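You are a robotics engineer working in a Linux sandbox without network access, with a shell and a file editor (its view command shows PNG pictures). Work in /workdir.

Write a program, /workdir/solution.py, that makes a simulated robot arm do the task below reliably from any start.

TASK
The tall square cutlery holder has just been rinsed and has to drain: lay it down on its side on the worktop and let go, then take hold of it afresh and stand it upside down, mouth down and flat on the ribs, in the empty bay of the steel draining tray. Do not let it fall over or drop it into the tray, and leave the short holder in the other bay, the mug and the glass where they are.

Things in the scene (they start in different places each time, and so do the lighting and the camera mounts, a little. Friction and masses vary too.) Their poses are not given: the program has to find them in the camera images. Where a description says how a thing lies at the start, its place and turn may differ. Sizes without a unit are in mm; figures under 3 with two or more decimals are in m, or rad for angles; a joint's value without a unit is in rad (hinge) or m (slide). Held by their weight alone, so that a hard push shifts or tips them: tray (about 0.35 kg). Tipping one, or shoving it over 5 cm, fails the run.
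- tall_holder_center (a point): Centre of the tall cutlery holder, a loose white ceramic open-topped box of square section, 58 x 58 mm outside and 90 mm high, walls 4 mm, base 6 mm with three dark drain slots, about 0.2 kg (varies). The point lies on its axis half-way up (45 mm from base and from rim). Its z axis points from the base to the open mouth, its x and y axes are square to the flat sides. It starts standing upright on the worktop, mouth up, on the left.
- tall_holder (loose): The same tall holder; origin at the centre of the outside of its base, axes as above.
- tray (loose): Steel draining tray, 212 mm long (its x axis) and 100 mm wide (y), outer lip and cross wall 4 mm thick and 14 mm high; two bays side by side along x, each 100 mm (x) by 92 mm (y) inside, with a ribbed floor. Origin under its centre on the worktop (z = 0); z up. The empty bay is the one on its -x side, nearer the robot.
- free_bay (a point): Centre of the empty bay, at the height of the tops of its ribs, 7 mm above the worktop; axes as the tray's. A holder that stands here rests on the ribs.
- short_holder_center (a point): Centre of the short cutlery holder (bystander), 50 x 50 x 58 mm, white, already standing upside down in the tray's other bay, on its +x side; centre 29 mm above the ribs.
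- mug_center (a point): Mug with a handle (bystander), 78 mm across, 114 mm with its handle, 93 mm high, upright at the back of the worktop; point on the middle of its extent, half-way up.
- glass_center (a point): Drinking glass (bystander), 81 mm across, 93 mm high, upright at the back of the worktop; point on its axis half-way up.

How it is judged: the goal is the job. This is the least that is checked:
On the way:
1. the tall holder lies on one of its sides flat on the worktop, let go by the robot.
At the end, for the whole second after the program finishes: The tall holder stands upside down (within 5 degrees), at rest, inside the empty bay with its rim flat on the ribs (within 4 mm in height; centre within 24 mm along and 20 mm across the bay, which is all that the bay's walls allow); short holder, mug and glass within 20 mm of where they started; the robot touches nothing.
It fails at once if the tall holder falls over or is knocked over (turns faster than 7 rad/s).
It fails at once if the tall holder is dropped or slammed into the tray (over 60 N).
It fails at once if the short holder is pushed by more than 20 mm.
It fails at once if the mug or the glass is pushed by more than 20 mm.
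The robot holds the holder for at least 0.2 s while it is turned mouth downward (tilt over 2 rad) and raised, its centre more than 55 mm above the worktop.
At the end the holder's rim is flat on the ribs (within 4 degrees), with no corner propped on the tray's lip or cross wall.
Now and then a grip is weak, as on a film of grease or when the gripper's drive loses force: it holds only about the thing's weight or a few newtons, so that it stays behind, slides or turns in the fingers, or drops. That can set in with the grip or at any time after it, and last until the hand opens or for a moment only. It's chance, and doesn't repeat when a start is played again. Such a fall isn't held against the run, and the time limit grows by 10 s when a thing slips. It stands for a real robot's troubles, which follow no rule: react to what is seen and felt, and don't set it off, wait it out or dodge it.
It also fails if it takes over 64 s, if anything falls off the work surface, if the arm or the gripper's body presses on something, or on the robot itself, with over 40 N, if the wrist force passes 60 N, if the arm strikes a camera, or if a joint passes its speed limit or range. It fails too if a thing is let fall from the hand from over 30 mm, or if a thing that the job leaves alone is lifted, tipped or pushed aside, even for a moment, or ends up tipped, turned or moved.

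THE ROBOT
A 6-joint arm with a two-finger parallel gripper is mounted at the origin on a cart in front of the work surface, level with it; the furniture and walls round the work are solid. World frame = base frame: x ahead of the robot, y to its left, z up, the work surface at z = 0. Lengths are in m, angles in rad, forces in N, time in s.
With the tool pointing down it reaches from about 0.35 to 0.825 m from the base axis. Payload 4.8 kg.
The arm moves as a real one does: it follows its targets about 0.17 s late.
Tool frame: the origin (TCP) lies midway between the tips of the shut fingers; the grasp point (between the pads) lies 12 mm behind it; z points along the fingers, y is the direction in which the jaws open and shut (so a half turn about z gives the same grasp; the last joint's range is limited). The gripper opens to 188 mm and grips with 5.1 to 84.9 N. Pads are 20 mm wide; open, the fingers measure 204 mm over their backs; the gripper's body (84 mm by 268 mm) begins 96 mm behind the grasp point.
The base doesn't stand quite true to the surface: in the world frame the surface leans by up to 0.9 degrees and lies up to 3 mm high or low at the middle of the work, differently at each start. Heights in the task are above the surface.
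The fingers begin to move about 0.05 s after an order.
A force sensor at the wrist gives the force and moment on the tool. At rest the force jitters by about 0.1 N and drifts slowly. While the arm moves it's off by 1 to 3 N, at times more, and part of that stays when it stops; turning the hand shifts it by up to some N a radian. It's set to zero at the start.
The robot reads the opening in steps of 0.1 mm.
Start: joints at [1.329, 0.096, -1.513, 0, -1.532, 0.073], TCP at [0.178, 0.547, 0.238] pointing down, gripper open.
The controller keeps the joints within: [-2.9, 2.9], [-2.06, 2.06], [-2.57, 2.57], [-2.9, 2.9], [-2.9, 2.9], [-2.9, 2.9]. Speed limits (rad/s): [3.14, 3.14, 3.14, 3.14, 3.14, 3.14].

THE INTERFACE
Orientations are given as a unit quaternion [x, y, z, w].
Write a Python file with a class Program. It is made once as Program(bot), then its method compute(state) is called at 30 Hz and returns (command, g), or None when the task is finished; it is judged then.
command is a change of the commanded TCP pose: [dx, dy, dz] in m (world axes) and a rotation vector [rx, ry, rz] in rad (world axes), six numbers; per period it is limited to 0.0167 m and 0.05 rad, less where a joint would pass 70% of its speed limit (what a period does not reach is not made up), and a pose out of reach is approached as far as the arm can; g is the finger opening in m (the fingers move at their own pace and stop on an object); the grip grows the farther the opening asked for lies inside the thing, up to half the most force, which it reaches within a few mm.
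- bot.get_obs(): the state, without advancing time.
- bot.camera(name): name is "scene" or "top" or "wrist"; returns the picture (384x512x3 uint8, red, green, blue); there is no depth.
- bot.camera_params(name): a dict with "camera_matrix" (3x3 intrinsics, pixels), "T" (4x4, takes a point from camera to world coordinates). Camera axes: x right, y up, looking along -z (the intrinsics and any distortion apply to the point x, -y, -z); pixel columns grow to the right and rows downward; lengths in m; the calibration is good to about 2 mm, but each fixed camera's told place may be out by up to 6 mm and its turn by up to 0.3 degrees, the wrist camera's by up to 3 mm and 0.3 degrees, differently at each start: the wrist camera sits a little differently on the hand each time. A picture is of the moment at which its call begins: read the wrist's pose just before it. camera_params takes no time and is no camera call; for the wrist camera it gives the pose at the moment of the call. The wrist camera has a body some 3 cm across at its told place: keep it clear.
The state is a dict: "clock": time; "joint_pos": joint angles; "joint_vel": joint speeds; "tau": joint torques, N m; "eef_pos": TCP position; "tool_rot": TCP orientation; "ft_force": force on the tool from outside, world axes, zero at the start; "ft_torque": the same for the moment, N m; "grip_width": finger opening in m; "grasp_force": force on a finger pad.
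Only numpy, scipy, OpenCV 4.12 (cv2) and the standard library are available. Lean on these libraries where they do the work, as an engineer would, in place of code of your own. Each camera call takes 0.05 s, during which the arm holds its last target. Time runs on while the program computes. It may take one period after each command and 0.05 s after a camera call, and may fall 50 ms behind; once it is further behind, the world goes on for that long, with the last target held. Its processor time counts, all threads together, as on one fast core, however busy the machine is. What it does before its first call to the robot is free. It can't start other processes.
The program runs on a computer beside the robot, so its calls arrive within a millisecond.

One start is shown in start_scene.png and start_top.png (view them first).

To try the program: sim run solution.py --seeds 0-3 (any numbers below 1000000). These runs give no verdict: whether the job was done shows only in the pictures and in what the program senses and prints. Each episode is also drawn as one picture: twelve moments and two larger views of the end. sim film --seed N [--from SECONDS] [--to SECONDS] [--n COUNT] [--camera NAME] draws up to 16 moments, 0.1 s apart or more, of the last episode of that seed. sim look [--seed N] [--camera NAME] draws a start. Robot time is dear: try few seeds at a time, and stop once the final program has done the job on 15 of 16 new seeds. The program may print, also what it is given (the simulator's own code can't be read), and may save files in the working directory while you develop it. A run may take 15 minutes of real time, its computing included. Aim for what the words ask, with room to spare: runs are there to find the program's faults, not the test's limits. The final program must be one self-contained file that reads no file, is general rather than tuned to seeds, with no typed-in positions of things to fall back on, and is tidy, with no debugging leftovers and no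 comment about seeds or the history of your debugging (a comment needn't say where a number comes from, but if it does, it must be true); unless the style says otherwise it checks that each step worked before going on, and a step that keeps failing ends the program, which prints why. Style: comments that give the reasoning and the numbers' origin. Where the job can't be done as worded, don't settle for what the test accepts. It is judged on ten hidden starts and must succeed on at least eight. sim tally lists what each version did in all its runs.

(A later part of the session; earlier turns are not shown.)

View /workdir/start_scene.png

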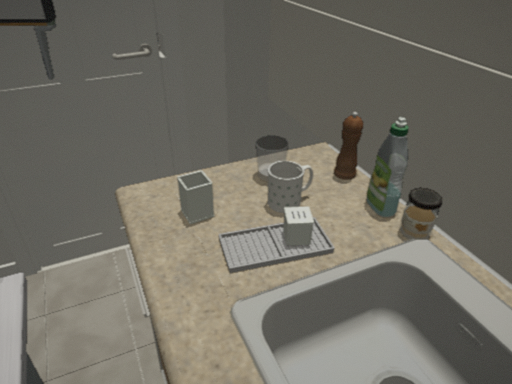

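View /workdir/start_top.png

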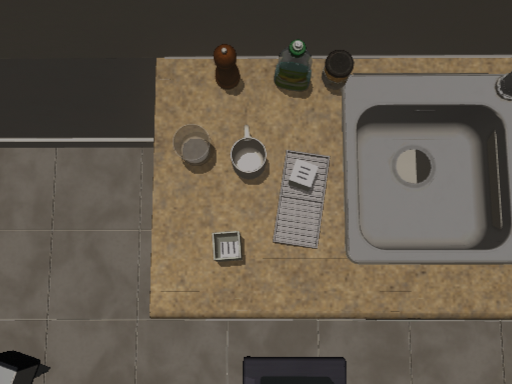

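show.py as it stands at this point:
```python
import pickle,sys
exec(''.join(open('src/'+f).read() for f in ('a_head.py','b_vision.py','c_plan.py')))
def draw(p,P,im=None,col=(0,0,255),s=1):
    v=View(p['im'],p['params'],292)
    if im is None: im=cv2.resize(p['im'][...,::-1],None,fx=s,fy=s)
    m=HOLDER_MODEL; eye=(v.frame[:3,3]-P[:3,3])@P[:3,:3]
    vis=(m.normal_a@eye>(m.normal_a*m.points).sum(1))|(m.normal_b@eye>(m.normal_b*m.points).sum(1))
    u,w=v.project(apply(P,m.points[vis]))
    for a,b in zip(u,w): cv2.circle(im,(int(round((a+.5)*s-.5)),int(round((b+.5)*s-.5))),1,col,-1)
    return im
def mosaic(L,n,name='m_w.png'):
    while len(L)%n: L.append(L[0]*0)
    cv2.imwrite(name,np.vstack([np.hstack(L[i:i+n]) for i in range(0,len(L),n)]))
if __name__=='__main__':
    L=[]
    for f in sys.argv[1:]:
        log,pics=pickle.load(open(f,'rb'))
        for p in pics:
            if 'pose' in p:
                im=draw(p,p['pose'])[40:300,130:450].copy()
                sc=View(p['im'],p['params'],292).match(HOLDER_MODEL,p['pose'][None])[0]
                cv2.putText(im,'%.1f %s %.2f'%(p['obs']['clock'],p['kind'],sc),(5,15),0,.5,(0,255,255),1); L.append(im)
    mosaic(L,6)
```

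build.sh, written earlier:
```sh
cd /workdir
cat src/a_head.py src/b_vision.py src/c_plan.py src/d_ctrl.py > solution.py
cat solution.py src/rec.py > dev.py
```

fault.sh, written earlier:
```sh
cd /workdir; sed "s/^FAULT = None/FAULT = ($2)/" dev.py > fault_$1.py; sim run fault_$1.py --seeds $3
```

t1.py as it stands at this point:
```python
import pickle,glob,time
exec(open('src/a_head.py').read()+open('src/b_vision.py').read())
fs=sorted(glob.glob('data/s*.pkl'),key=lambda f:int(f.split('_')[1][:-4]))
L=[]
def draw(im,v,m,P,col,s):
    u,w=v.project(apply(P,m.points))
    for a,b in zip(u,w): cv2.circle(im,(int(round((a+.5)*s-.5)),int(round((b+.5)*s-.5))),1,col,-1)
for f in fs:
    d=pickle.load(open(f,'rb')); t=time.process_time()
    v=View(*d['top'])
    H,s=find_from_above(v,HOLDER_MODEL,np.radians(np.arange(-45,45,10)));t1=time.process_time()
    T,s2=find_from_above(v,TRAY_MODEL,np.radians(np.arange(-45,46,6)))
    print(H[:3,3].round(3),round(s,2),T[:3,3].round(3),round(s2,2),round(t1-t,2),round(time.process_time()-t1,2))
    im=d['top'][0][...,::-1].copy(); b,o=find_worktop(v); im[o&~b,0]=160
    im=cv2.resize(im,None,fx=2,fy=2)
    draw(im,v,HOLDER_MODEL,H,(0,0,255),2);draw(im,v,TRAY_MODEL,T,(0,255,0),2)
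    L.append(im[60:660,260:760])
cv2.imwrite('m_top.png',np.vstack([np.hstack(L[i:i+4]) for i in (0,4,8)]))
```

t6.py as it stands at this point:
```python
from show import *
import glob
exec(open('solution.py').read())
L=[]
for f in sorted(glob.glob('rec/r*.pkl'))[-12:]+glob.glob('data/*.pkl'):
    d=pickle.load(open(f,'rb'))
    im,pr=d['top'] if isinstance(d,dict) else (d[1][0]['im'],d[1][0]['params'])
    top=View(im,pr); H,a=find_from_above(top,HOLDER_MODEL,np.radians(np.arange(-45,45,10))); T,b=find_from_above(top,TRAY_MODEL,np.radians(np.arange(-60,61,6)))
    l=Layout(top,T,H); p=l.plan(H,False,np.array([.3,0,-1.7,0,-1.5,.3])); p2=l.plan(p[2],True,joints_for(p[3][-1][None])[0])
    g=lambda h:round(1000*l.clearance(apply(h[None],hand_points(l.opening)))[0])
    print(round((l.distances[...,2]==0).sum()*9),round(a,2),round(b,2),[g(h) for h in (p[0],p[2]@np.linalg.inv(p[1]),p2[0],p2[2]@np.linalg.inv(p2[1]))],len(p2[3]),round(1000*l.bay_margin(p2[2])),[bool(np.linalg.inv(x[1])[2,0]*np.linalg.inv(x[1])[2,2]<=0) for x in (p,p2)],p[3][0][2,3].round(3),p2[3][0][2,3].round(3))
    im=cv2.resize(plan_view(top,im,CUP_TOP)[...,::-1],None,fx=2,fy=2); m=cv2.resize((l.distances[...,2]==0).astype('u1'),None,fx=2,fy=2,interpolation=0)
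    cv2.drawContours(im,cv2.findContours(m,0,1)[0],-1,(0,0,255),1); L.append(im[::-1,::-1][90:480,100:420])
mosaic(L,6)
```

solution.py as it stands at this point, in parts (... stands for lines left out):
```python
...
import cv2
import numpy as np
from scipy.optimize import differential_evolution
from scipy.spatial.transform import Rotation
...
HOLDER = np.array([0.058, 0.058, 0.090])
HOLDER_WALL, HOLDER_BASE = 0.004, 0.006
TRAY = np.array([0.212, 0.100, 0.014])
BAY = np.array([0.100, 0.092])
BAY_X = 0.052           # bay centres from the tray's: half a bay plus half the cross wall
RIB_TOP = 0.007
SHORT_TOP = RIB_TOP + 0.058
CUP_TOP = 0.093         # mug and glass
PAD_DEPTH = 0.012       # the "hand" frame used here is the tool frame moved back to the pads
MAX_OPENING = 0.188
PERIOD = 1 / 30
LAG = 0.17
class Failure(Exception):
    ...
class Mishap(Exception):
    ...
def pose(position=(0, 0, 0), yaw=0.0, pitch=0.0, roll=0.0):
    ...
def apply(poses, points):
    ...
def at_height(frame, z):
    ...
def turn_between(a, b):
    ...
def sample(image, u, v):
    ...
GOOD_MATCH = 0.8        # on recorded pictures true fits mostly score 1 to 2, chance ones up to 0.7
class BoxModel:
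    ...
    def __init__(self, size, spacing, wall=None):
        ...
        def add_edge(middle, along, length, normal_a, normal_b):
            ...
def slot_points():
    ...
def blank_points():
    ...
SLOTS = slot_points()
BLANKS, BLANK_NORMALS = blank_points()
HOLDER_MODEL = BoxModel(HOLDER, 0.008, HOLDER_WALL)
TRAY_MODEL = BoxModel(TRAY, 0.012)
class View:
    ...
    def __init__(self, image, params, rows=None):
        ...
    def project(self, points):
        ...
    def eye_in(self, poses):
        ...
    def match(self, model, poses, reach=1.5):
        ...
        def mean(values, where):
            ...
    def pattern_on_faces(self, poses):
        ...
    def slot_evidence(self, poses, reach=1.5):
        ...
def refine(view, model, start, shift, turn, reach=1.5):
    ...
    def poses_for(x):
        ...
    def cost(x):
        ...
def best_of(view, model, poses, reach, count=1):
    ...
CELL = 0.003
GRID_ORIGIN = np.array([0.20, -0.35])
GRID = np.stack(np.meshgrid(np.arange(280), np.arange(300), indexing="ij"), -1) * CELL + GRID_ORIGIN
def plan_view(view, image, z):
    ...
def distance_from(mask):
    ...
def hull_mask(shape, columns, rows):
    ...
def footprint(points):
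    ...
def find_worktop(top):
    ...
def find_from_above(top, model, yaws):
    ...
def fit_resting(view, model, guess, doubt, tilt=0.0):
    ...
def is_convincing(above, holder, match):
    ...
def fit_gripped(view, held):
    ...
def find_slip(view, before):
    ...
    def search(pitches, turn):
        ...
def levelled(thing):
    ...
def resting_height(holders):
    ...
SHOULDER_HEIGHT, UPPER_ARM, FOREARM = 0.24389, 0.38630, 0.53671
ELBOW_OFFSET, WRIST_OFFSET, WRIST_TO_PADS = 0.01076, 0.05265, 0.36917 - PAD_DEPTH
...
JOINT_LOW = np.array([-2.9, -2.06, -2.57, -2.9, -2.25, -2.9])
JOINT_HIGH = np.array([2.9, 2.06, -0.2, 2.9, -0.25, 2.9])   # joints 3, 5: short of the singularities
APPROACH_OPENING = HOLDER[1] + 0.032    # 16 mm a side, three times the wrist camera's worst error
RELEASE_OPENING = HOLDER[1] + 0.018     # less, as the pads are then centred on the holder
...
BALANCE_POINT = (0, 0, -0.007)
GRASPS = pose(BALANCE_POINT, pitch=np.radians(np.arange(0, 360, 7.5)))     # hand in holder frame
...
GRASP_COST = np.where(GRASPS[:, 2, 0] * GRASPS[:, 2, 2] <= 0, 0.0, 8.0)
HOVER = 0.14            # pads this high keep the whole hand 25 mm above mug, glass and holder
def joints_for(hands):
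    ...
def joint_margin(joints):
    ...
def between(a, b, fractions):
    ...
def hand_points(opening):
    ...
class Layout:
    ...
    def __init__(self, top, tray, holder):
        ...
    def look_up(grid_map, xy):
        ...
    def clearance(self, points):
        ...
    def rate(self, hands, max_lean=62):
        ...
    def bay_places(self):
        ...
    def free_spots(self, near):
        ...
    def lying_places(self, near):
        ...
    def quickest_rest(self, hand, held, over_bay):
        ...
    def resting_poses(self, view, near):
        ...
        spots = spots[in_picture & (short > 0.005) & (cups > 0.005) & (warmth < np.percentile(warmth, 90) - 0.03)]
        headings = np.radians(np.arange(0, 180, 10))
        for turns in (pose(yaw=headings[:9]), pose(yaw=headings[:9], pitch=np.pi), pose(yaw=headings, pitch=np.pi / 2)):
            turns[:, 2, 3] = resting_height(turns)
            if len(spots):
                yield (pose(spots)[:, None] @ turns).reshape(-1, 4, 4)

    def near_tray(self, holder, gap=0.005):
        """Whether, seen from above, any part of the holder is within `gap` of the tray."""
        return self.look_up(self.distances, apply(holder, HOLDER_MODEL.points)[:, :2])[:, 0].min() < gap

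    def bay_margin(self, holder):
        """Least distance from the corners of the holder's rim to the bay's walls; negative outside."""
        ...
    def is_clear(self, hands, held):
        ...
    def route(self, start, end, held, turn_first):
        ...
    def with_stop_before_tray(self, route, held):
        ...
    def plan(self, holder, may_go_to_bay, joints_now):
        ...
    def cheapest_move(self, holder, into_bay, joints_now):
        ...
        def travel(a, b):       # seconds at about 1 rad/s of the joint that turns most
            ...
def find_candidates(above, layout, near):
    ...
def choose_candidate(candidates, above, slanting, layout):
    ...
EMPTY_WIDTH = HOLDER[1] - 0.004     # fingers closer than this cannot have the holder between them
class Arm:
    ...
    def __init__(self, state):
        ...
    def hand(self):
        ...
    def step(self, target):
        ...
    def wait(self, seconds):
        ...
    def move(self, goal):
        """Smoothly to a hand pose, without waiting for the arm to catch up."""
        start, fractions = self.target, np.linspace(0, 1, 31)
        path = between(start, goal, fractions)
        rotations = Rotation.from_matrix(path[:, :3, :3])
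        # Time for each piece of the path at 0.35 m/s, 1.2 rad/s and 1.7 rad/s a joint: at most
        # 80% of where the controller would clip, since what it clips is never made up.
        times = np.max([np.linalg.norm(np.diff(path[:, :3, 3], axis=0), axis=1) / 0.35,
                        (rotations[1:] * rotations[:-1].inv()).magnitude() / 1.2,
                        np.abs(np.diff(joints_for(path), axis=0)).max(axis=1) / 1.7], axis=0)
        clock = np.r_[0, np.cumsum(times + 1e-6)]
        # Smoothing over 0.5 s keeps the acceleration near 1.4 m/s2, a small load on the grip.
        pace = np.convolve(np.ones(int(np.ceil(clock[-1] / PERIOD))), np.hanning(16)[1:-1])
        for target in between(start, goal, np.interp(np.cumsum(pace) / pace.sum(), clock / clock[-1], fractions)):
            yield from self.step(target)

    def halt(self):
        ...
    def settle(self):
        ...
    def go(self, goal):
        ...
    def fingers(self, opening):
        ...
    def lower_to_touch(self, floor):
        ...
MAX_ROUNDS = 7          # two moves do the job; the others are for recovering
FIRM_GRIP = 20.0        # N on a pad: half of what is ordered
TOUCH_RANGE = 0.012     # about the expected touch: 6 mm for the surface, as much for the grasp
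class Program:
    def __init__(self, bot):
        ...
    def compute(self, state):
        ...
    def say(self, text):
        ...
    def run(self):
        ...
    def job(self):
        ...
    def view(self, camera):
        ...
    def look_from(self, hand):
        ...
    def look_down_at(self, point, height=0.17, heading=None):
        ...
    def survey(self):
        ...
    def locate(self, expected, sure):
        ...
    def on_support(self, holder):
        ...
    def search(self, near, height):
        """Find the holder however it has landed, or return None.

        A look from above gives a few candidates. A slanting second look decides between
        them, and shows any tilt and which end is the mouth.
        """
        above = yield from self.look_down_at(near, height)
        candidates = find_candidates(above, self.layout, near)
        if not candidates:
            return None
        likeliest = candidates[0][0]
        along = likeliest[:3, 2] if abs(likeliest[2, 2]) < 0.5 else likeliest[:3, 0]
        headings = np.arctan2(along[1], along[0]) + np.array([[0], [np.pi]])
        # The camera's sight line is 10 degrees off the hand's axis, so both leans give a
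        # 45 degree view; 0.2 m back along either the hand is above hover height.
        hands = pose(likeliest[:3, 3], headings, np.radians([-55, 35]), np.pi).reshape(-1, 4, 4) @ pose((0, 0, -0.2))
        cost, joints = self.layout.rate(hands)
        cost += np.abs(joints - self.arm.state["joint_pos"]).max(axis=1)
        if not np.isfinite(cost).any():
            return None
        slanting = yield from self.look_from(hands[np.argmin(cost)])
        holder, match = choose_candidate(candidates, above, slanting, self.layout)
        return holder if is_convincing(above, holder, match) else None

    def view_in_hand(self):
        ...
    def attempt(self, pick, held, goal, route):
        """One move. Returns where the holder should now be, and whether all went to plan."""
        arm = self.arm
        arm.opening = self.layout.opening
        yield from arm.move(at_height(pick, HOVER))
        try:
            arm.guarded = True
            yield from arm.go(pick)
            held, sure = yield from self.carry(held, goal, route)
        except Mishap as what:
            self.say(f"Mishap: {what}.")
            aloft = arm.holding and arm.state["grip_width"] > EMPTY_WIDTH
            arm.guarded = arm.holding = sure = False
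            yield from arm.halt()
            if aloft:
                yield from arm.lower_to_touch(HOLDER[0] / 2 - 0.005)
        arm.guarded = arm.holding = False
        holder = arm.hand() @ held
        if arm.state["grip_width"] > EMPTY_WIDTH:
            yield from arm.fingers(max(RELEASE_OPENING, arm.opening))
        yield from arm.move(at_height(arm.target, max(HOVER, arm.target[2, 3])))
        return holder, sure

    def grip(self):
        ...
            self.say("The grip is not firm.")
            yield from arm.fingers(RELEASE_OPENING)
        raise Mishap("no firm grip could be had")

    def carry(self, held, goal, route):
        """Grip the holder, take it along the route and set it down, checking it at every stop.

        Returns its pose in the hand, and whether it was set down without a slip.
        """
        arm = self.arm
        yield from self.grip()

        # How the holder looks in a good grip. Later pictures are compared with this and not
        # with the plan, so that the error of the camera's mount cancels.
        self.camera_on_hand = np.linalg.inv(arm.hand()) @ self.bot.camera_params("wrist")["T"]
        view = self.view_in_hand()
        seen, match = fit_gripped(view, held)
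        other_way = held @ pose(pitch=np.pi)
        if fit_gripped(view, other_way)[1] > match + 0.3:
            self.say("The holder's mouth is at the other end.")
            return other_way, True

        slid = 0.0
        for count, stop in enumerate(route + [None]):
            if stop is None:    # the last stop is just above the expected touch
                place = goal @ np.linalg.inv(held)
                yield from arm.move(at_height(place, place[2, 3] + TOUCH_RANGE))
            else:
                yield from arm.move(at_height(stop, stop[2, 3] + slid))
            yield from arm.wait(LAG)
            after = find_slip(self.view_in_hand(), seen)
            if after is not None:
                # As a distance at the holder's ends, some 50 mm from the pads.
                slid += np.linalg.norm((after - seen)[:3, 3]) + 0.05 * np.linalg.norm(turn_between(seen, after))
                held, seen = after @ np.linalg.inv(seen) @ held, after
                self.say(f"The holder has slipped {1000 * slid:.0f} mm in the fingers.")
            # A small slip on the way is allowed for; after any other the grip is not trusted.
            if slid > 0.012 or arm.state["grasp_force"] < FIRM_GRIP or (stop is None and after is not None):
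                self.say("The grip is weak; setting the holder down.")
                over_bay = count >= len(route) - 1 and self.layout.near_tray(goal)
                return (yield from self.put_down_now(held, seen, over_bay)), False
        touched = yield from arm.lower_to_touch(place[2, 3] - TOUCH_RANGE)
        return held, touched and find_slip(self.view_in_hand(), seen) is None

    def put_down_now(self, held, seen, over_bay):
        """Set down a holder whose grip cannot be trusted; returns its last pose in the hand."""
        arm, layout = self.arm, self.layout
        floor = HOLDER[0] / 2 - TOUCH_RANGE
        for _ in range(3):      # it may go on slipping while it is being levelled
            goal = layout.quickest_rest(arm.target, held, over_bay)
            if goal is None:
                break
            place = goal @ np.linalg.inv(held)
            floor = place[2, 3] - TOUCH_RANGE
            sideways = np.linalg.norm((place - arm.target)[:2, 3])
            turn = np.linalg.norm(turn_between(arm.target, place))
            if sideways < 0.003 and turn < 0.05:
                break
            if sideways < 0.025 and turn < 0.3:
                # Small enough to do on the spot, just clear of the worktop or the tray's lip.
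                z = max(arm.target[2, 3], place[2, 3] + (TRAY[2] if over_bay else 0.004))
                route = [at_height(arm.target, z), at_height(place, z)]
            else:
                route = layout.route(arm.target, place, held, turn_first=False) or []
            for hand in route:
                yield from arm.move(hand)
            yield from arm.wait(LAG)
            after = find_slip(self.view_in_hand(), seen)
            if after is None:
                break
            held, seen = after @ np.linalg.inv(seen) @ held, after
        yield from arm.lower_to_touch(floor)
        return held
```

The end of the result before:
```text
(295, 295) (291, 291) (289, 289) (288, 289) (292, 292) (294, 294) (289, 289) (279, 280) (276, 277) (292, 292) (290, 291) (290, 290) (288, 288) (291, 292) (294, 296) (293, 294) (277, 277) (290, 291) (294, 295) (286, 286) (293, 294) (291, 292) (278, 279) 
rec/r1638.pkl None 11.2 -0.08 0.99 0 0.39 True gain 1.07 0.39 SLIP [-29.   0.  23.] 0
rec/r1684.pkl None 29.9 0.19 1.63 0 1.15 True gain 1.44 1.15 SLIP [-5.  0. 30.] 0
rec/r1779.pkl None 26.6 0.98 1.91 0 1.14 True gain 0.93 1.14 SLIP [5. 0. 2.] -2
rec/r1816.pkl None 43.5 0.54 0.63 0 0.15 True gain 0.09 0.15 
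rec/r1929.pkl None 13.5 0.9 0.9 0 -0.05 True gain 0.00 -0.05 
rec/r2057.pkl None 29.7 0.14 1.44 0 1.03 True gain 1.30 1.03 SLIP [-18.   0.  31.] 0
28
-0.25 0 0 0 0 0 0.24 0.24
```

```bash
cd /workdir; python3 - <<'E'
import re
s=open('src/b_vision.py').read()
s=re.sub(r"    DBG.append.*\n","",s)
open('src/b_vision.py','w').write(s)
s=open('src/d_ctrl.py').read()
s=s.replace("return (yield from self.put_down_now(held, seen, over_bay)), False","return (yield from self.put_down_now(held, seen, over_bay))")
s=s.replace('''be trusted; returns its last pose in the hand."""''','''be trusted; returns the same as carry."""''')
s=s.replace("and whether it was set down without a slip.","and whether it should now be resting just as that says.")
s=s.replace("Returns where the holder should now be, and whether all went to plan.","Returns where the holder should now be, and whether that is fairly sure.")
s=s.replace('''        yield from arm.lower_to_touch(floor)
        return held
''','''        # The creep starts higher than usual, as the pose after a slip is less well known.
        if goal is not None and arm.target[2, 3] > floor + 3 * TOUCH_RANGE:
            yield from arm.move(at_height(arm.target, floor + 2.5 * TOUCH_RANGE))
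        touched = yield from arm.lower_to_touch(floor)
        return held, touched and not over_bay       # in the bay it gets the closer inspection
''')
s=s.replace('''        likeliest = candidates[0][0]
        along = likeliest[:3, 2] if abs(likeliest[2, 2]) < 0.5 else likeliest[:3, 0]
        headings = np.arctan2(along[1], along[0]) + np.array([[0], [np.pi]])
''','''        (likeliest, match), (_, next_match) = candidates[:2]
        lying = abs(likeliest[2, 2]) < 0.5
        if not lying and not self.layout.near_tray(likeliest) and match > max(1.3, next_match + 0.3):
            return likeliest        # plainly standing on the worktop: there is nothing left to decide
        along = likeliest[:3, 2 if lying else 0]
        headings = np.arctan2(along[1], along[0]) + np.arange(0, 2 * np.pi, np.pi if lying else np.pi / 2)[:, None]
''')
s=s.replace('''at 0.35 m/s, 1.2 rad/s and 1.7 rad/s a joint: at most
        # 80% of''','''at 0.35 m/s, 1.35 rad/s and 1.9 rad/s a joint: at most
        # 90% of''').replace("magnitude() / 1.2,","magnitude() / 1.35,").replace("max(axis=1) / 1.7]","max(axis=1) / 1.9]")
open('src/d_ctrl.py','w').write(s)
E
sh build.sh; grep -n DBG solution.py; awk 'length>120' solution.py; sed -n '/^def find_slip/,/^def levelled/p' solution.py; sim run solution.py --seeds 300-307
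```

```text
def find_slip(view, before):
    """The holder's new pose in the hand, or None if it is still at `before`.

    View and poses are in the hand frame. The pads keep two of the holder's sides square
    to them, so it can only slide along the hand's x and z and turn about its y.
    """
    same, unmoved = refine(view, HOLDER_MODEL, before, (0.0015, 0, 0.0015), (0, 0.03, 0))
    if unmoved > 1.4:       # too good a match to be improved on
        return None

    def search(pitches, turn):
        steps = np.arange(-0.052, 0.053, 0.004)
        x, z, pitch = (a.ravel() for a in np.meshgrid(steps, steps, pitches))
        poses = pose(pitch=pitch) @ before
        poses[:, :3, 3] = before[:3, 3] + np.column_stack([x, np.zeros_like(x), z])
        # The pads reach some 12 mm round the hand's origin and must still be on the holder.
        origin = np.einsum("ni,nij->nj", -poses[:, :3, 3], poses[:, :3, :3])
        poses = poses[(np.abs(origin) < HOLDER / 2 + 0.012).all(axis=1)]
        return max((refine(view, HOLDER_MODEL, rough, (0.005, 0, 0.008), (0, turn, 0))
                    for rough in best_of(view, HOLDER_MODEL, poses, reach=4, count=3)), key=lambda fit: fit[1])

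    # More freedom always fits a little better (by up to 0.15 on pictures of a firm grip), so
    # the milder explanation is kept unless the other is clearly better.
    slid, turned = search([0.0], 0), search(np.radians(np.arange(-75, 76, 7.5)), 0.15)
    margin = 0.12 + 0.1 * np.linalg.norm(turn_between(before, turned[0]))
    after, score = turned if turned[1] > slid[1] + margin else slid
    moved = np.linalg.norm((after - before)[:3, 3]) > 0.004 or np.linalg.norm(turn_between(before, after)) > 0.1
    # In the hand's shadow the inner edges fade, and a very different pose with the same
    # outline can match better. So a slip must also explain more of the picture.
    gain = np.diff(view.support(np.array([same, after])))[0]
    return after if moved and score > max(unmoved + 0.2, 0.7) and gain > 0.2 else None


def levelled(thing):
seed 300: ran (33.8 s, 2.67 s of it while the program computed)
  peaks (forces smoothed over 0.04 s; joint_speed as a share of its limit): {'wrist_N': 7.65, 'joint_speed': 0.59}
  printed:
    [17.4 s] The holder lies on its side on the worktop.
    [32.5 s] Done: the holder stands upside down in the bay.
seed 301: ran (37.31 s, 4.21 s of it while the program computed)
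  peaks (forces smoothed over 0.04 s; joint_speed as a share of its limit): {'wrist_N': 6.11, 'joint_speed': 0.6}
  printed:
    [18.0 s] The holder lies on its side on the worktop.
    [22.7 s] The grip is not firm.
    [36.0 s] Done: the holder stands upside down in the bay.
seed 302: ran (32.47 s, 1.12 s of it while the program computed)
  peaks (forces smoothed over 0.04 s; joint_speed as a share of its limit): {'wrist_N': 6.73, 'joint_speed': 0.48}
  printed:
    [18.1 s] The holder lies on its side on the worktop.
    [31.1 s] Done: the holder stands upside down in the bay.
seed 303: ran (33.77 s, 2.04 s of it while the program computed)
  peaks (forces smoothed over 0.04 s; joint_speed as a share of its limit): {'wrist_N': 9.66, 'joint_speed': 0.61}
  printed:
    [17.9 s] The holder lies on its side on the worktop.
    [32.4 s] Done: the holder stands upside down in the bay.
seed 304: ran (33.27 s, 2.11 s of it while the program computed)
  peaks (forces smoothed over 0.04 s; joint_speed as a share of its limit): {'wrist_N': 7.11, 'joint_speed': 0.6}
  printed:
    [17.6 s] The holder lies on its side on the worktop.
    [31.9 s] Done: the holder stands upside down in the bay.
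seed 305: ran (35.62 s, 3.52 s of it while the program computed)
  peaks (forces smoothed over 0.04 s; joint_speed as a share of its limit): {'wrist_N': 8.77, 'joint_speed': 0.61}
  printed:
    [18.0 s] The holder lies on its side on the worktop.
    [34.3 s] Done: the holder stands upside down in the bay.
seed 306: ran (34.31 s, 2.38 s of it while the program computed)
  peaks (forces smoothed over 0.04 s; joint_speed as a share of its limit): {'wrist_N': 7.34, 'joint_speed': 0.61}
  printed:
    [18.0 s] The holder lies on its side on the worktop.
    [33.0 s] Done: the holder stands upside down in the bay.
seed 307: ran (33.26 s, 1.79 s of it while the program computed)
  peaks (forces smoothed over 0.04 s; joint_speed as a share of its limit): {'wrist_N': 8.6, 'joint_speed': 0.6}
  printed:
    [16.3 s] The holder lies on its side on the worktop.
    [31.9 s] Done: the holder stands upside down in the bay.
seed 300 drawn, picture: /workdir/pics/film_55_300.png
seed 301 drawn, picture: /workdir/pics/film_55_301.png
seed 302 drawn, picture: /workdir/pics/film_55_302.png
seed 303 drawn, picture: /workdir/pics/film_55_303.png
seed 304 drawn, picture: /workdir/pics/film_55_304.png
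seed 305 drawn, picture: /workdir/pics/film_55_305.png
seed 306 drawn, picture: /workdir/pics/film_55_306.png
seed 307 drawn, picture: /workdir/pics/film_55_307.png
8 run
```

```bash
cd /workdir; (sh fault.sh A "1,0.0,22,0.0595" 5; sh fault.sh C "2,2.0,12,0.07" 207; sh fault.sh D "2,-0.04,8,0.066" 12) | grep -v "  fit"
```

```text
seed 5: ran (40.74 s, 2.76 s of it while the program computed)
  peaks (forces smoothed over 0.04 s; joint_speed as a share of its limit): {'wrist_N': 9.14, 'joint_speed': 0.6}
  printed:
          INDUCED at 7.5 [0.51  0.204 0.031]
          slip [-29.3   0.   22.6] [0. 0. 0.]
    [ 8.3 s] The holder has slipped 37 mm in the fingers.
    [ 8.3 s] The grip is weak; setting the holder down.
          touch True 0.0 t 9.6
          touch True 0.7 t 21.9
    [25.0 s] The holder lies on its side on the worktop.
          touch True -3.3 t 36.9
          bay margin 12.6
    [39.4 s] Done: the holder stands upside down in the bay.
    /workdir/rec/r2757.pkl
seed 5 drawn, picture: /workdir/pics/film_56_5.png
1 run
seed 207: ran (30.54 s, 4.01 s of it while the program computed)
  peaks (forces smoothed over 0.04 s; joint_speed as a share of its limit): {'wrist_N': 9.51, 'joint_speed': 0.59}
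  printed:
          touch True 2.5 t 13.9
    [17.0 s] The holder lies on its side on the worktop.
          INDUCED at 23.7 [0.469 0.244 0.075]
    [24.3 s] Mishap: the holder is not between the fingers.
    [28.1 s] Stopped: the holder cannot be found.
    /workdir/rec/r2780.pkl
seed 207 drawn, picture: /workdir/pics/film_57_207.png
1 run
seed 12: ran (49.44 s, 5.54 s of it while the program computed)
  peaks (forces smoothed over 0.04 s; joint_speed as a share of its limit): {'wrist_N': 23.32, 'joint_speed': 0.59}
  printed:
          touch True -0.8 t 15.2
    [18.5 s] The holder lies on its side on the worktop.
          INDUCED at 28.2 [0.525 0.112 0.077]
    [28.6 s] The grip is weak; setting the holder down.
    [29.7 s] Mishap: the hand ran into something.
          touch True 52.0 t 31.0
          bay margin 7.1
          touch True -1.4 t 45.6
          bay margin 15.7
    [48.1 s] Done: the holder stands upside down in the bay.
    /workdir/rec/r2800.pkl
seed 12 drawn, picture: /workdir/pics/film_58_12.png
1 run
```

```bash
cd /workdir; python3 - <<'E'
from show import *
log,pics=pickle.load(open('rec/r2780.pkl','rb'))
mosaic([p['im'][...,::-1] for p in pics[-4:]],2)
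print([(round(p['obs']['clock'],1),p['obs']['eef_pos'].round(3)) for p in pics[-4:]])
E
```

View /workdir/m_w.png

View /workdir/pics/film_57_207.png

```text
[(21.6, array([0.478, 0.243, 0.022])), (22.6, array([0.479, 0.244, 0.08 ])), (26.0, array([0.447, 0.196, 0.188])), (28.1, array([0.445, 0.194, 0.287]))]
```

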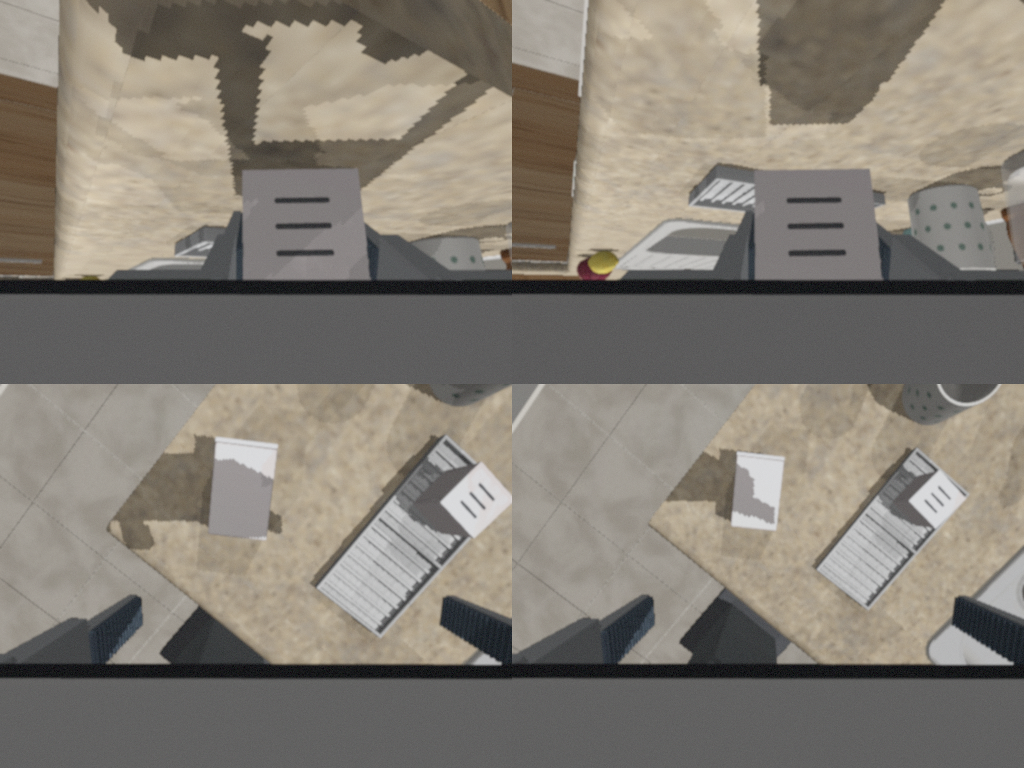

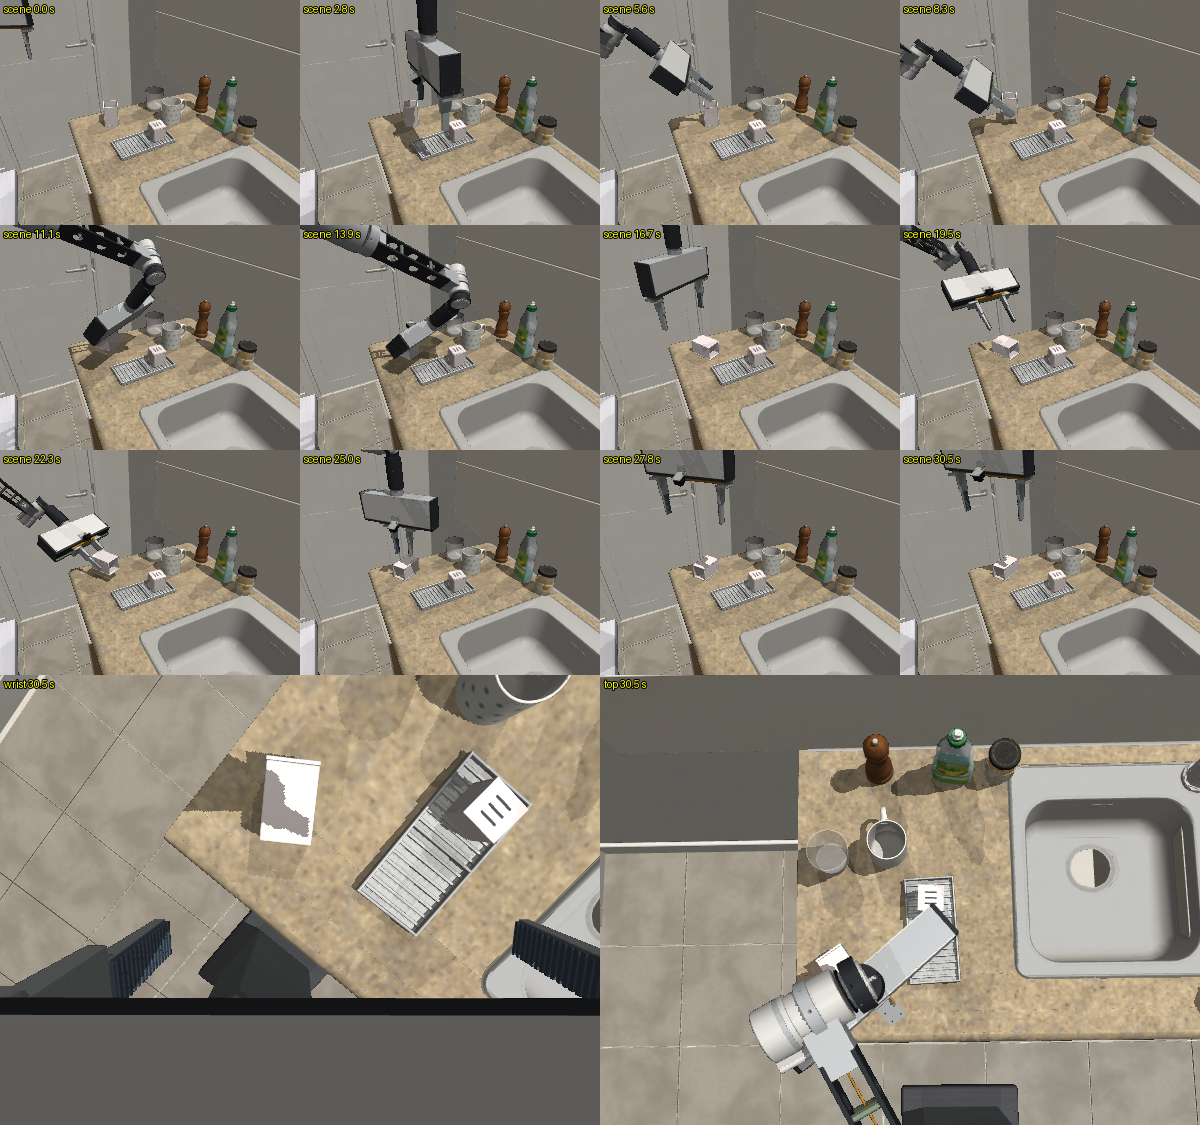

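```bash
cd /workdir; python3 - <<'E'
s=open('src/d_ctrl.py').read()
old=s[s.index("        lying = abs(likeliest"):s.index("        return holder if is_convincing(above")]
s=s.replace(old,'''        holder = likeliest
        # Plainly standing on the worktop, it leaves nothing to decide.
        settled = abs(holder[2, 2]) > 0.5 and not self.layout.near_tray(holder) and match > max(1.3, next_match + 0.3)
        viewpoint = None if settled else self.layout.slanting_viewpoint(holder, self.arm.state["joint_pos"])
        if viewpoint is not None:
            slanting = yield from self.look_from(viewpoint)
            holder, match = choose_candidate(candidates, above, slanting, self.layout)
''').replace("        (likeliest, match), (_, next_match) = candidates[:2]\n        holder = likeliest\n","        (holder, match), (_, next_match) = candidates[:2]\n")
s=s.replace('''        # The creep starts higher than usual, as the pose after a slip is less well known.
        if goal is not None and arm''','''        # The creep starts higher than usual, as the pose after a slip is less well known;
        # over the tray, which must not be slammed, it takes the whole way.
        if goal is not None and not over_bay and arm''')
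open('src/d_ctrl.py','w').write(s)
s=open('src/c_plan.py').read()
s=s.replace('''    def near_tray(''','''    def slanting_viewpoint(self, holder, joints_now):
        """A hand pose that looks down on the holder at 45 degrees, at an end if it is lying; or None."""
        # The camera's sight line is 10 degrees off the hand's axis, hence these two leans;
        # 0.2 m back along either the hand is above hover height.
        headings = np.radians(np.arange(0, 360, 15))[:, None]
        hands = pose(holder[:3, 3], headings, np.radians([-55, 35]), np.pi).reshape(-1, 4, 4) @ pose((0, 0, -0.2))
        cost, joints = self.rate(hands)
        cost += np.abs(joints - joints_now).max(axis=1) + 6 * (hands[:, :3, 1] @ holder[:3, 2]) ** 2
        return hands[np.argmin(cost)] if np.isfinite(cost).any() else None

    def near_tray(''')
open('src/c_plan.py','w').write(s)
E
sh build.sh; awk 'length>120' solution.py; cat > t10.py <<'E'
import pickle,glob,sys
exec(open('solution.py').read())
from multiprocessing import Pool
def job(f):
    rng=np.random.default_rng(sum(map(ord,f)))
    d=pickle.load(open(f,'rb')); im,pr=d['top']
    top=View(im,pr); H,a=find_from_above(top,HOLDER_MODEL,np.radians(np.arange(-45,45,10))); T,b=find_from_above(top,TRAY_MODEL,np.radians(np.arange(-60,61,6)))
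    l=Layout(top,T,H); out=[]; q=np.array([.3,0,-1.7,0,-1.5,.3])
    while len(out)<30:
        xy=rng.uniform((.39,.0),(.62,.33))
        if l.look_up(l.room,xy)<.045: continue
        h=pose((*xy,.029),rng.uniform(0,6.28),np.pi/2); v=l.slanting_viewpoint(h,q); n=0; cur=h
        while n<4:
            p=l.plan(cur,True,q); n+=1
            if not p: n=9; break
            cur=p[2]
            if cur[2,2]<-.9: break
        out.append((v is not None, abs(v[:3,1]@h[:3,2]) if v is not None else 1,n,*xy))
    return out
R=np.array(sum(Pool(4).map(job,glob.glob('data/*.pkl')),[]))
print(len(R),R[:,0].mean(),np.percentile(R[:,1],[50,90,100]),np.bincount(R[:,2].astype(int))); print(R[R[:,2]>2].round(3))
E
OMP_NUM_THREADS=1 OPENBLAS_NUM_THREADS=1 python3 t10.py;  sh fault.sh C "2,2.0,12,0.07" 207 | grep -v "  fit"
```

```text
360 1.0 [0.13271528 0.3229246  0.473359  ] [  0 290  70]
[]
seed 207: ran (44.23 s, 5.3 s of it while the program computed)
  peaks (forces smoothed over 0.04 s; joint_speed as a share of its limit): {'wrist_N': 8.98, 'joint_speed': 0.59}
  printed:
          touch True 2.4 t 14.0
    [17.4 s] The holder lies on its side on the worktop.
          INDUCED at 24.0 [0.469 0.243 0.075]
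    [24.6 s] Mishap: the holder is not between the fingers.
          touch True 6.8 t 40.1
          bay margin 14.8
    [42.9 s] Done: the holder stands upside down in the bay.
    /workdir/rec/r2882.pkl
seed 207 drawn, picture: /workdir/pics/film_59_207.png
1 run
```

```bash
cd /workdir; md5sum solution.py; sim run solution.py --seeds 400-407 | grep -v drawn; sim run solution.py --seeds 408-415 | grep -v drawn; sim tally | tail -2
```

```text
92b1034989ba9c954a616b419d2a9753  solution.py
seed 400: ran (33.63 s, 2.17 s of it while the program computed)
  peaks (forces smoothed over 0.04 s; joint_speed as a share of its limit): {'wrist_N': 6.96, 'joint_speed': 0.6}
  printed:
    [17.8 s] The holder lies on its side on the worktop.
    [32.3 s] Done: the holder stands upside down in the bay.
seed 401: ran (34.93 s, 3.32 s of it while the program computed)
  peaks (forces smoothed over 0.04 s; joint_speed as a share of its limit): {'wrist_N': 5.75, 'joint_speed': 0.59}
  printed:
    [17.6 s] The holder lies on its side on the worktop.
    [33.6 s] Done: the holder stands upside down in the bay.
seed 402: ran (32.95 s, 1.42 s of it while the program computed)
  peaks (forces smoothed over 0.04 s; joint_speed as a share of its limit): {'wrist_N': 6.02, 'joint_speed': 0.62}
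  printed:
    [16.7 s] The holder lies on its side on the worktop.
    [31.6 s] Done: the holder stands upside down in the bay.
seed 403: ran (35.94 s, 2.98 s of it while the program computed)
  peaks (forces smoothed over 0.04 s; joint_speed as a share of its limit): {'wrist_N': 4.61, 'joint_speed': 0.6}
  printed:
    [18.0 s] The holder lies on its side on the worktop.
    [22.8 s] The grip is not firm.
    [34.6 s] Done: the holder stands upside down in the bay.
seed 404: ran (35.33 s, 3.36 s of it while the program computed)
  peaks (forces smoothed over 0.04 s; joint_speed as a share of its limit): {'wrist_N': 7.35, 'joint_speed': 0.6}
  printed:
    [18.0 s] The holder lies on its side on the worktop.
    [34.0 s] Done: the holder stands upside down in the bay.
seed 405: ran (35.31 s, 3.41 s of it while the program computed)
  peaks (forces smoothed over 0.04 s; joint_speed as a share of its limit): {'wrist_N': 7.54, 'joint_speed': 0.6}
  printed:
    [18.1 s] The holder lies on its side on the worktop.
    [34.0 s] Done: the holder stands upside down in the bay.
seed 406: ran (34.78 s, 3.18 s of it while the program computed)
  peaks (forces smoothed over 0.04 s; joint_speed as a share of its limit): {'wrist_N': 5.84, 'joint_speed': 0.6}
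  printed:
    [17.7 s] The holder lies on its side on the worktop.
    [33.4 s] Done: the holder stands upside down in the bay.
seed 407: ran (34.5 s, 2.53 s of it while the program computed)
  peaks (forces smoothed over 0.04 s; joint_speed as a share of its limit): {'wrist_N': 8.31, 'joint_speed': 0.61}
  printed:
    [18.5 s] The holder lies on its side on the worktop.
    [33.1 s] Done: the holder stands upside down in the bay.
8 run
seed 408: ran (32.94 s, 1.61 s of it while the program computed)
  peaks (forces smoothed over 0.04 s; joint_speed as a share of its limit): {'wrist_N': 7.4, 'joint_speed': 0.58}
  printed:
    [17.3 s] The holder lies on its side on the worktop.
    [31.6 s] Done: the holder stands upside down in the bay.
seed 409: ran (33.37 s, 1.88 s of it while the program computed)
  peaks (forces smoothed over 0.04 s; joint_speed as a share of its limit): {'wrist_N': 8.81, 'joint_speed': 0.6}
  printed:
    [16.5 s] The holder lies on its side on the worktop.
    [32.0 s] Done: the holder stands upside down in the bay.
seed 410: ran (33.48 s, 2.25 s of it while the program computed)
  peaks (forces smoothed over 0.04 s; joint_speed as a share of its limit): {'wrist_N': 6.54, 'joint_speed': 0.61}
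  printed:
    [17.8 s] The holder lies on its side on the worktop.
    [32.1 s] Done: the holder stands upside down in the bay.
seed 411: ran (35.68 s, 3.82 s of it while the program computed)
  peaks (forces smoothed over 0.04 s; joint_speed as a share of its limit): {'wrist_N': 9.1, 'joint_speed': 0.6}
  printed:
    [18.6 s] The holder lies on its side on the worktop.
    [34.3 s] Done: the holder stands upside down in the bay.
seed 412: ran (34.36 s, 2.56 s of it while the program computed)
  peaks (forces smoothed over 0.04 s; joint_speed as a share of its limit): {'wrist_N': 6.27, 'joint_speed': 0.61}
  printed:
    [18.1 s] The holder lies on its side on the worktop.
    [33.0 s] Done: the holder stands upside down in the bay.
seed 413: ran (33.98 s, 2.21 s of it while the program computed)
  peaks (forces smoothed over 0.04 s; joint_speed as a share of its limit): {'wrist_N': 8.48, 'joint_speed': 0.61}
  printed:
    [16.6 s] The holder lies on its side on the worktop.
    [32.6 s] Done: the holder stands upside down in the bay.
seed 414: ran (32.57 s, 0.94 s of it while the program computed)
  peaks (forces smoothed over 0.04 s; joint_speed as a share of its limit): {'wrist_N': 6.59, 'joint_speed': 0.57}
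  printed:
    [16.9 s] The holder lies on its side on the worktop.
    [31.2 s] Done: the holder stands upside down in the bay.
seed 415: ran (34.38 s, 2.45 s of it while the program computed)
  peaks (forces smoothed over 0.04 s; joint_speed as a share of its limit): {'wrist_N': 8.7, 'joint_speed': 0.58}
  printed:
    [18.6 s] The holder lies on its side on the worktop.
    [33.0 s] Done: the holder stands upside down in the bay.
8 run
version 21, fault_C.py: 1 runs, on seeds 207; peak wrist force 9 N, highest fall 28 mm, largest shift of a thing to be left alone 0 mm
version 22, solution.py as it stands: 16 runs, on seeds 400-415; peak wrist force 9 N, highest fall 0 mm, largest shift of a thing to be left alone 0 mm
```

```bash
cd /workdir; python3 - <<'E'
import cv2,glob,numpy as np
L=[]
for s in range(400,416):
    im=cv2.imread(glob.glob('pics/film_*_%d.png'%s)[0]); a=im[675:1000,140:460]; b=cv2.resize(im[450+40:675-25,900+50:1200-92],(320,325))
    t=np.hstack([a,b]); cv2.putText(t,str(s),(5,20),0,.7,(0,255,255),2); L.append(t)
cv2.imwrite('m_w.png',cv2.resize(np.vstack([np.hstack(L[i:i+4]) for i in range(0,16,4)]),None,fx=.8,fy=.8))
E
sim tally; md5sum solution.py; grep -n -i "seed\|debug\|open(" solution.py; wc -l solution.py
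```

View /workdir/m_w.png

```text
versions 1-10: 29 runs
version 11, fault_B.py: 1 runs, on seeds 13; peak wrist force 17 N, highest fall 9 mm, largest shift of a thing to be left alone 0 mm
version 12, dev.py: 6 runs, on seeds 100-105; peak wrist force 10 N, highest fall 0 mm, largest shift of a thing to be left alone 0 mm
version 13, fault_F.py: 1 runs, on seeds 14; peak wrist force 10 N, highest fall 6 mm, largest shift of a thing to be left alone 0 mm
version 14, fault_B.py: 1 runs, on seeds 13; peak wrist force 8 N, highest fall 9 mm, largest shift of a thing to be left alone 0 mm
version 15, solution.py: 8 runs, on seeds 200-207; peak wrist force 9 N, highest fall 10 mm, largest shift of a thing to be left alone 1 mm
version 16, dev.py: 1 runs, on seeds 207; peak wrist force 8 N, highest fall 6 mm, largest shift of a thing to be left alone 0 mm
version 17, solution.py: 8 runs, on seeds 300-307; peak wrist force 10 N, highest fall 0 mm, largest shift of a thing to be left alone 0 mm
version 18, fault_A.py: 1 runs, on seeds 5; peak wrist force 9 N, highest fall 0 mm, largest shift of a thing to be left alone 0 mm
version 19, fault_C.py: 1 runs, on seeds 207; peak wrist force 10 N, highest fall 35 mm, largest shift of a thing to be left alone 0 mm
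version 20, fault_D.py: 1 runs, on seeds 12; peak wrist force 23 N, highest fall 11 mm, largest shift of a thing to be left alone 0 mm
version 21, fault_C.py: 1 runs, on seeds 207; peak wrist force 9 N, highest fall 28 mm, largest shift of a thing to be left alone 0 mm
version 22, solution.py as it stands: 16 runs, on seeds 400-415; peak wrist force 9 N, highest fall 0 mm, largest shift of a thing to be left alone 0 mm
92b1034989ba9c954a616b419d2a9753  solution.py
1113 solution.py
```

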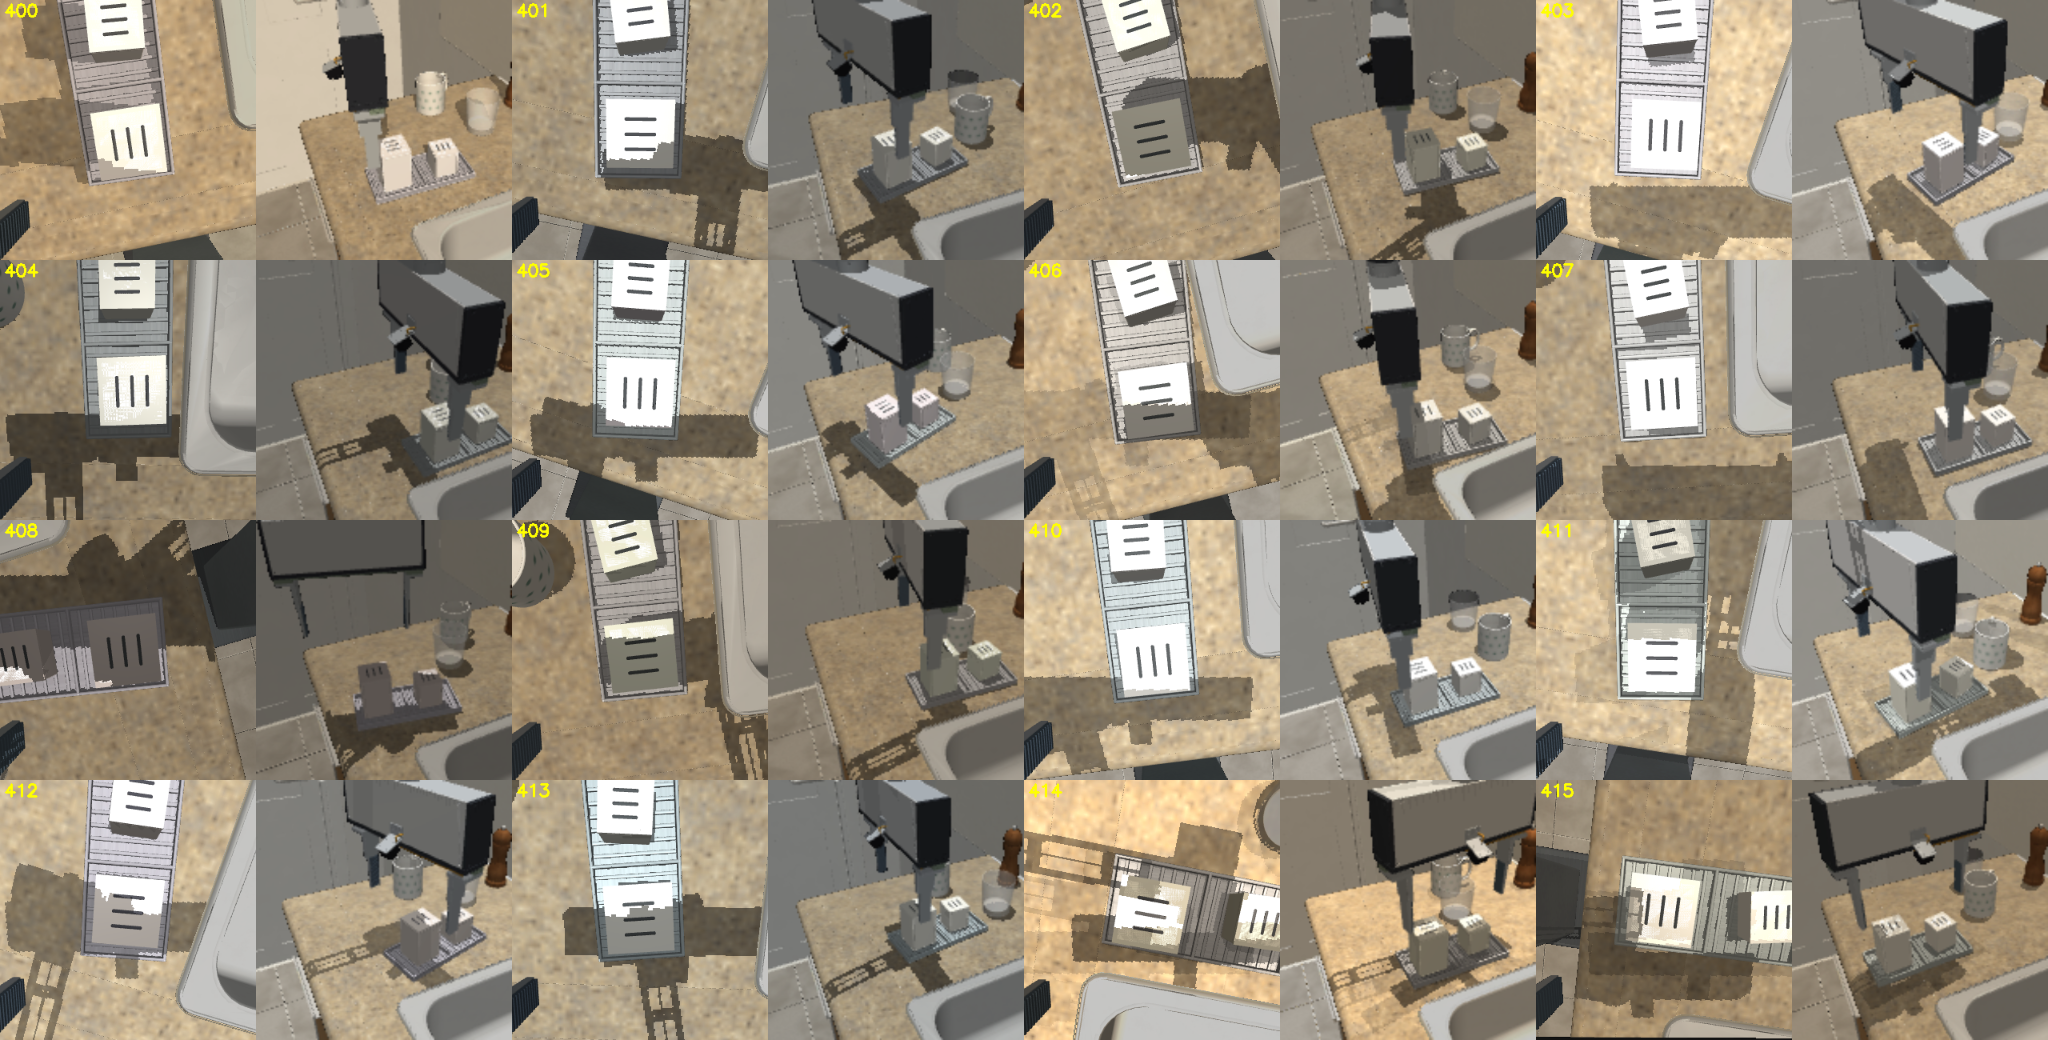

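```bash
cd /workdir; grep -oE "^\s*(def|class) \w+" solution.py | awk '{print $2}' | sort | uniq -d; for n in $(grep -oE "^\s*def \w+|^[A-Z_]+ =" solution.py | sed 's/.*def //; s/ =//'); do [ $(grep -cw $n solution.py) -lt 2 ] && echo unused $n; done; rm -rf rec data d2 __pycache__ fault_*.py probe*.py t[0-9]*.py t8.out v.py v2.py kin.py m_*.png show.py dev.py fault.sh build.sh src; md5sum solution.py; ls
```

```text
__init__
search
unused compute
92b1034989ba9c954a616b419d2a9753  solution.py
pics
solution.py
start_scene.png
start_top.png
```

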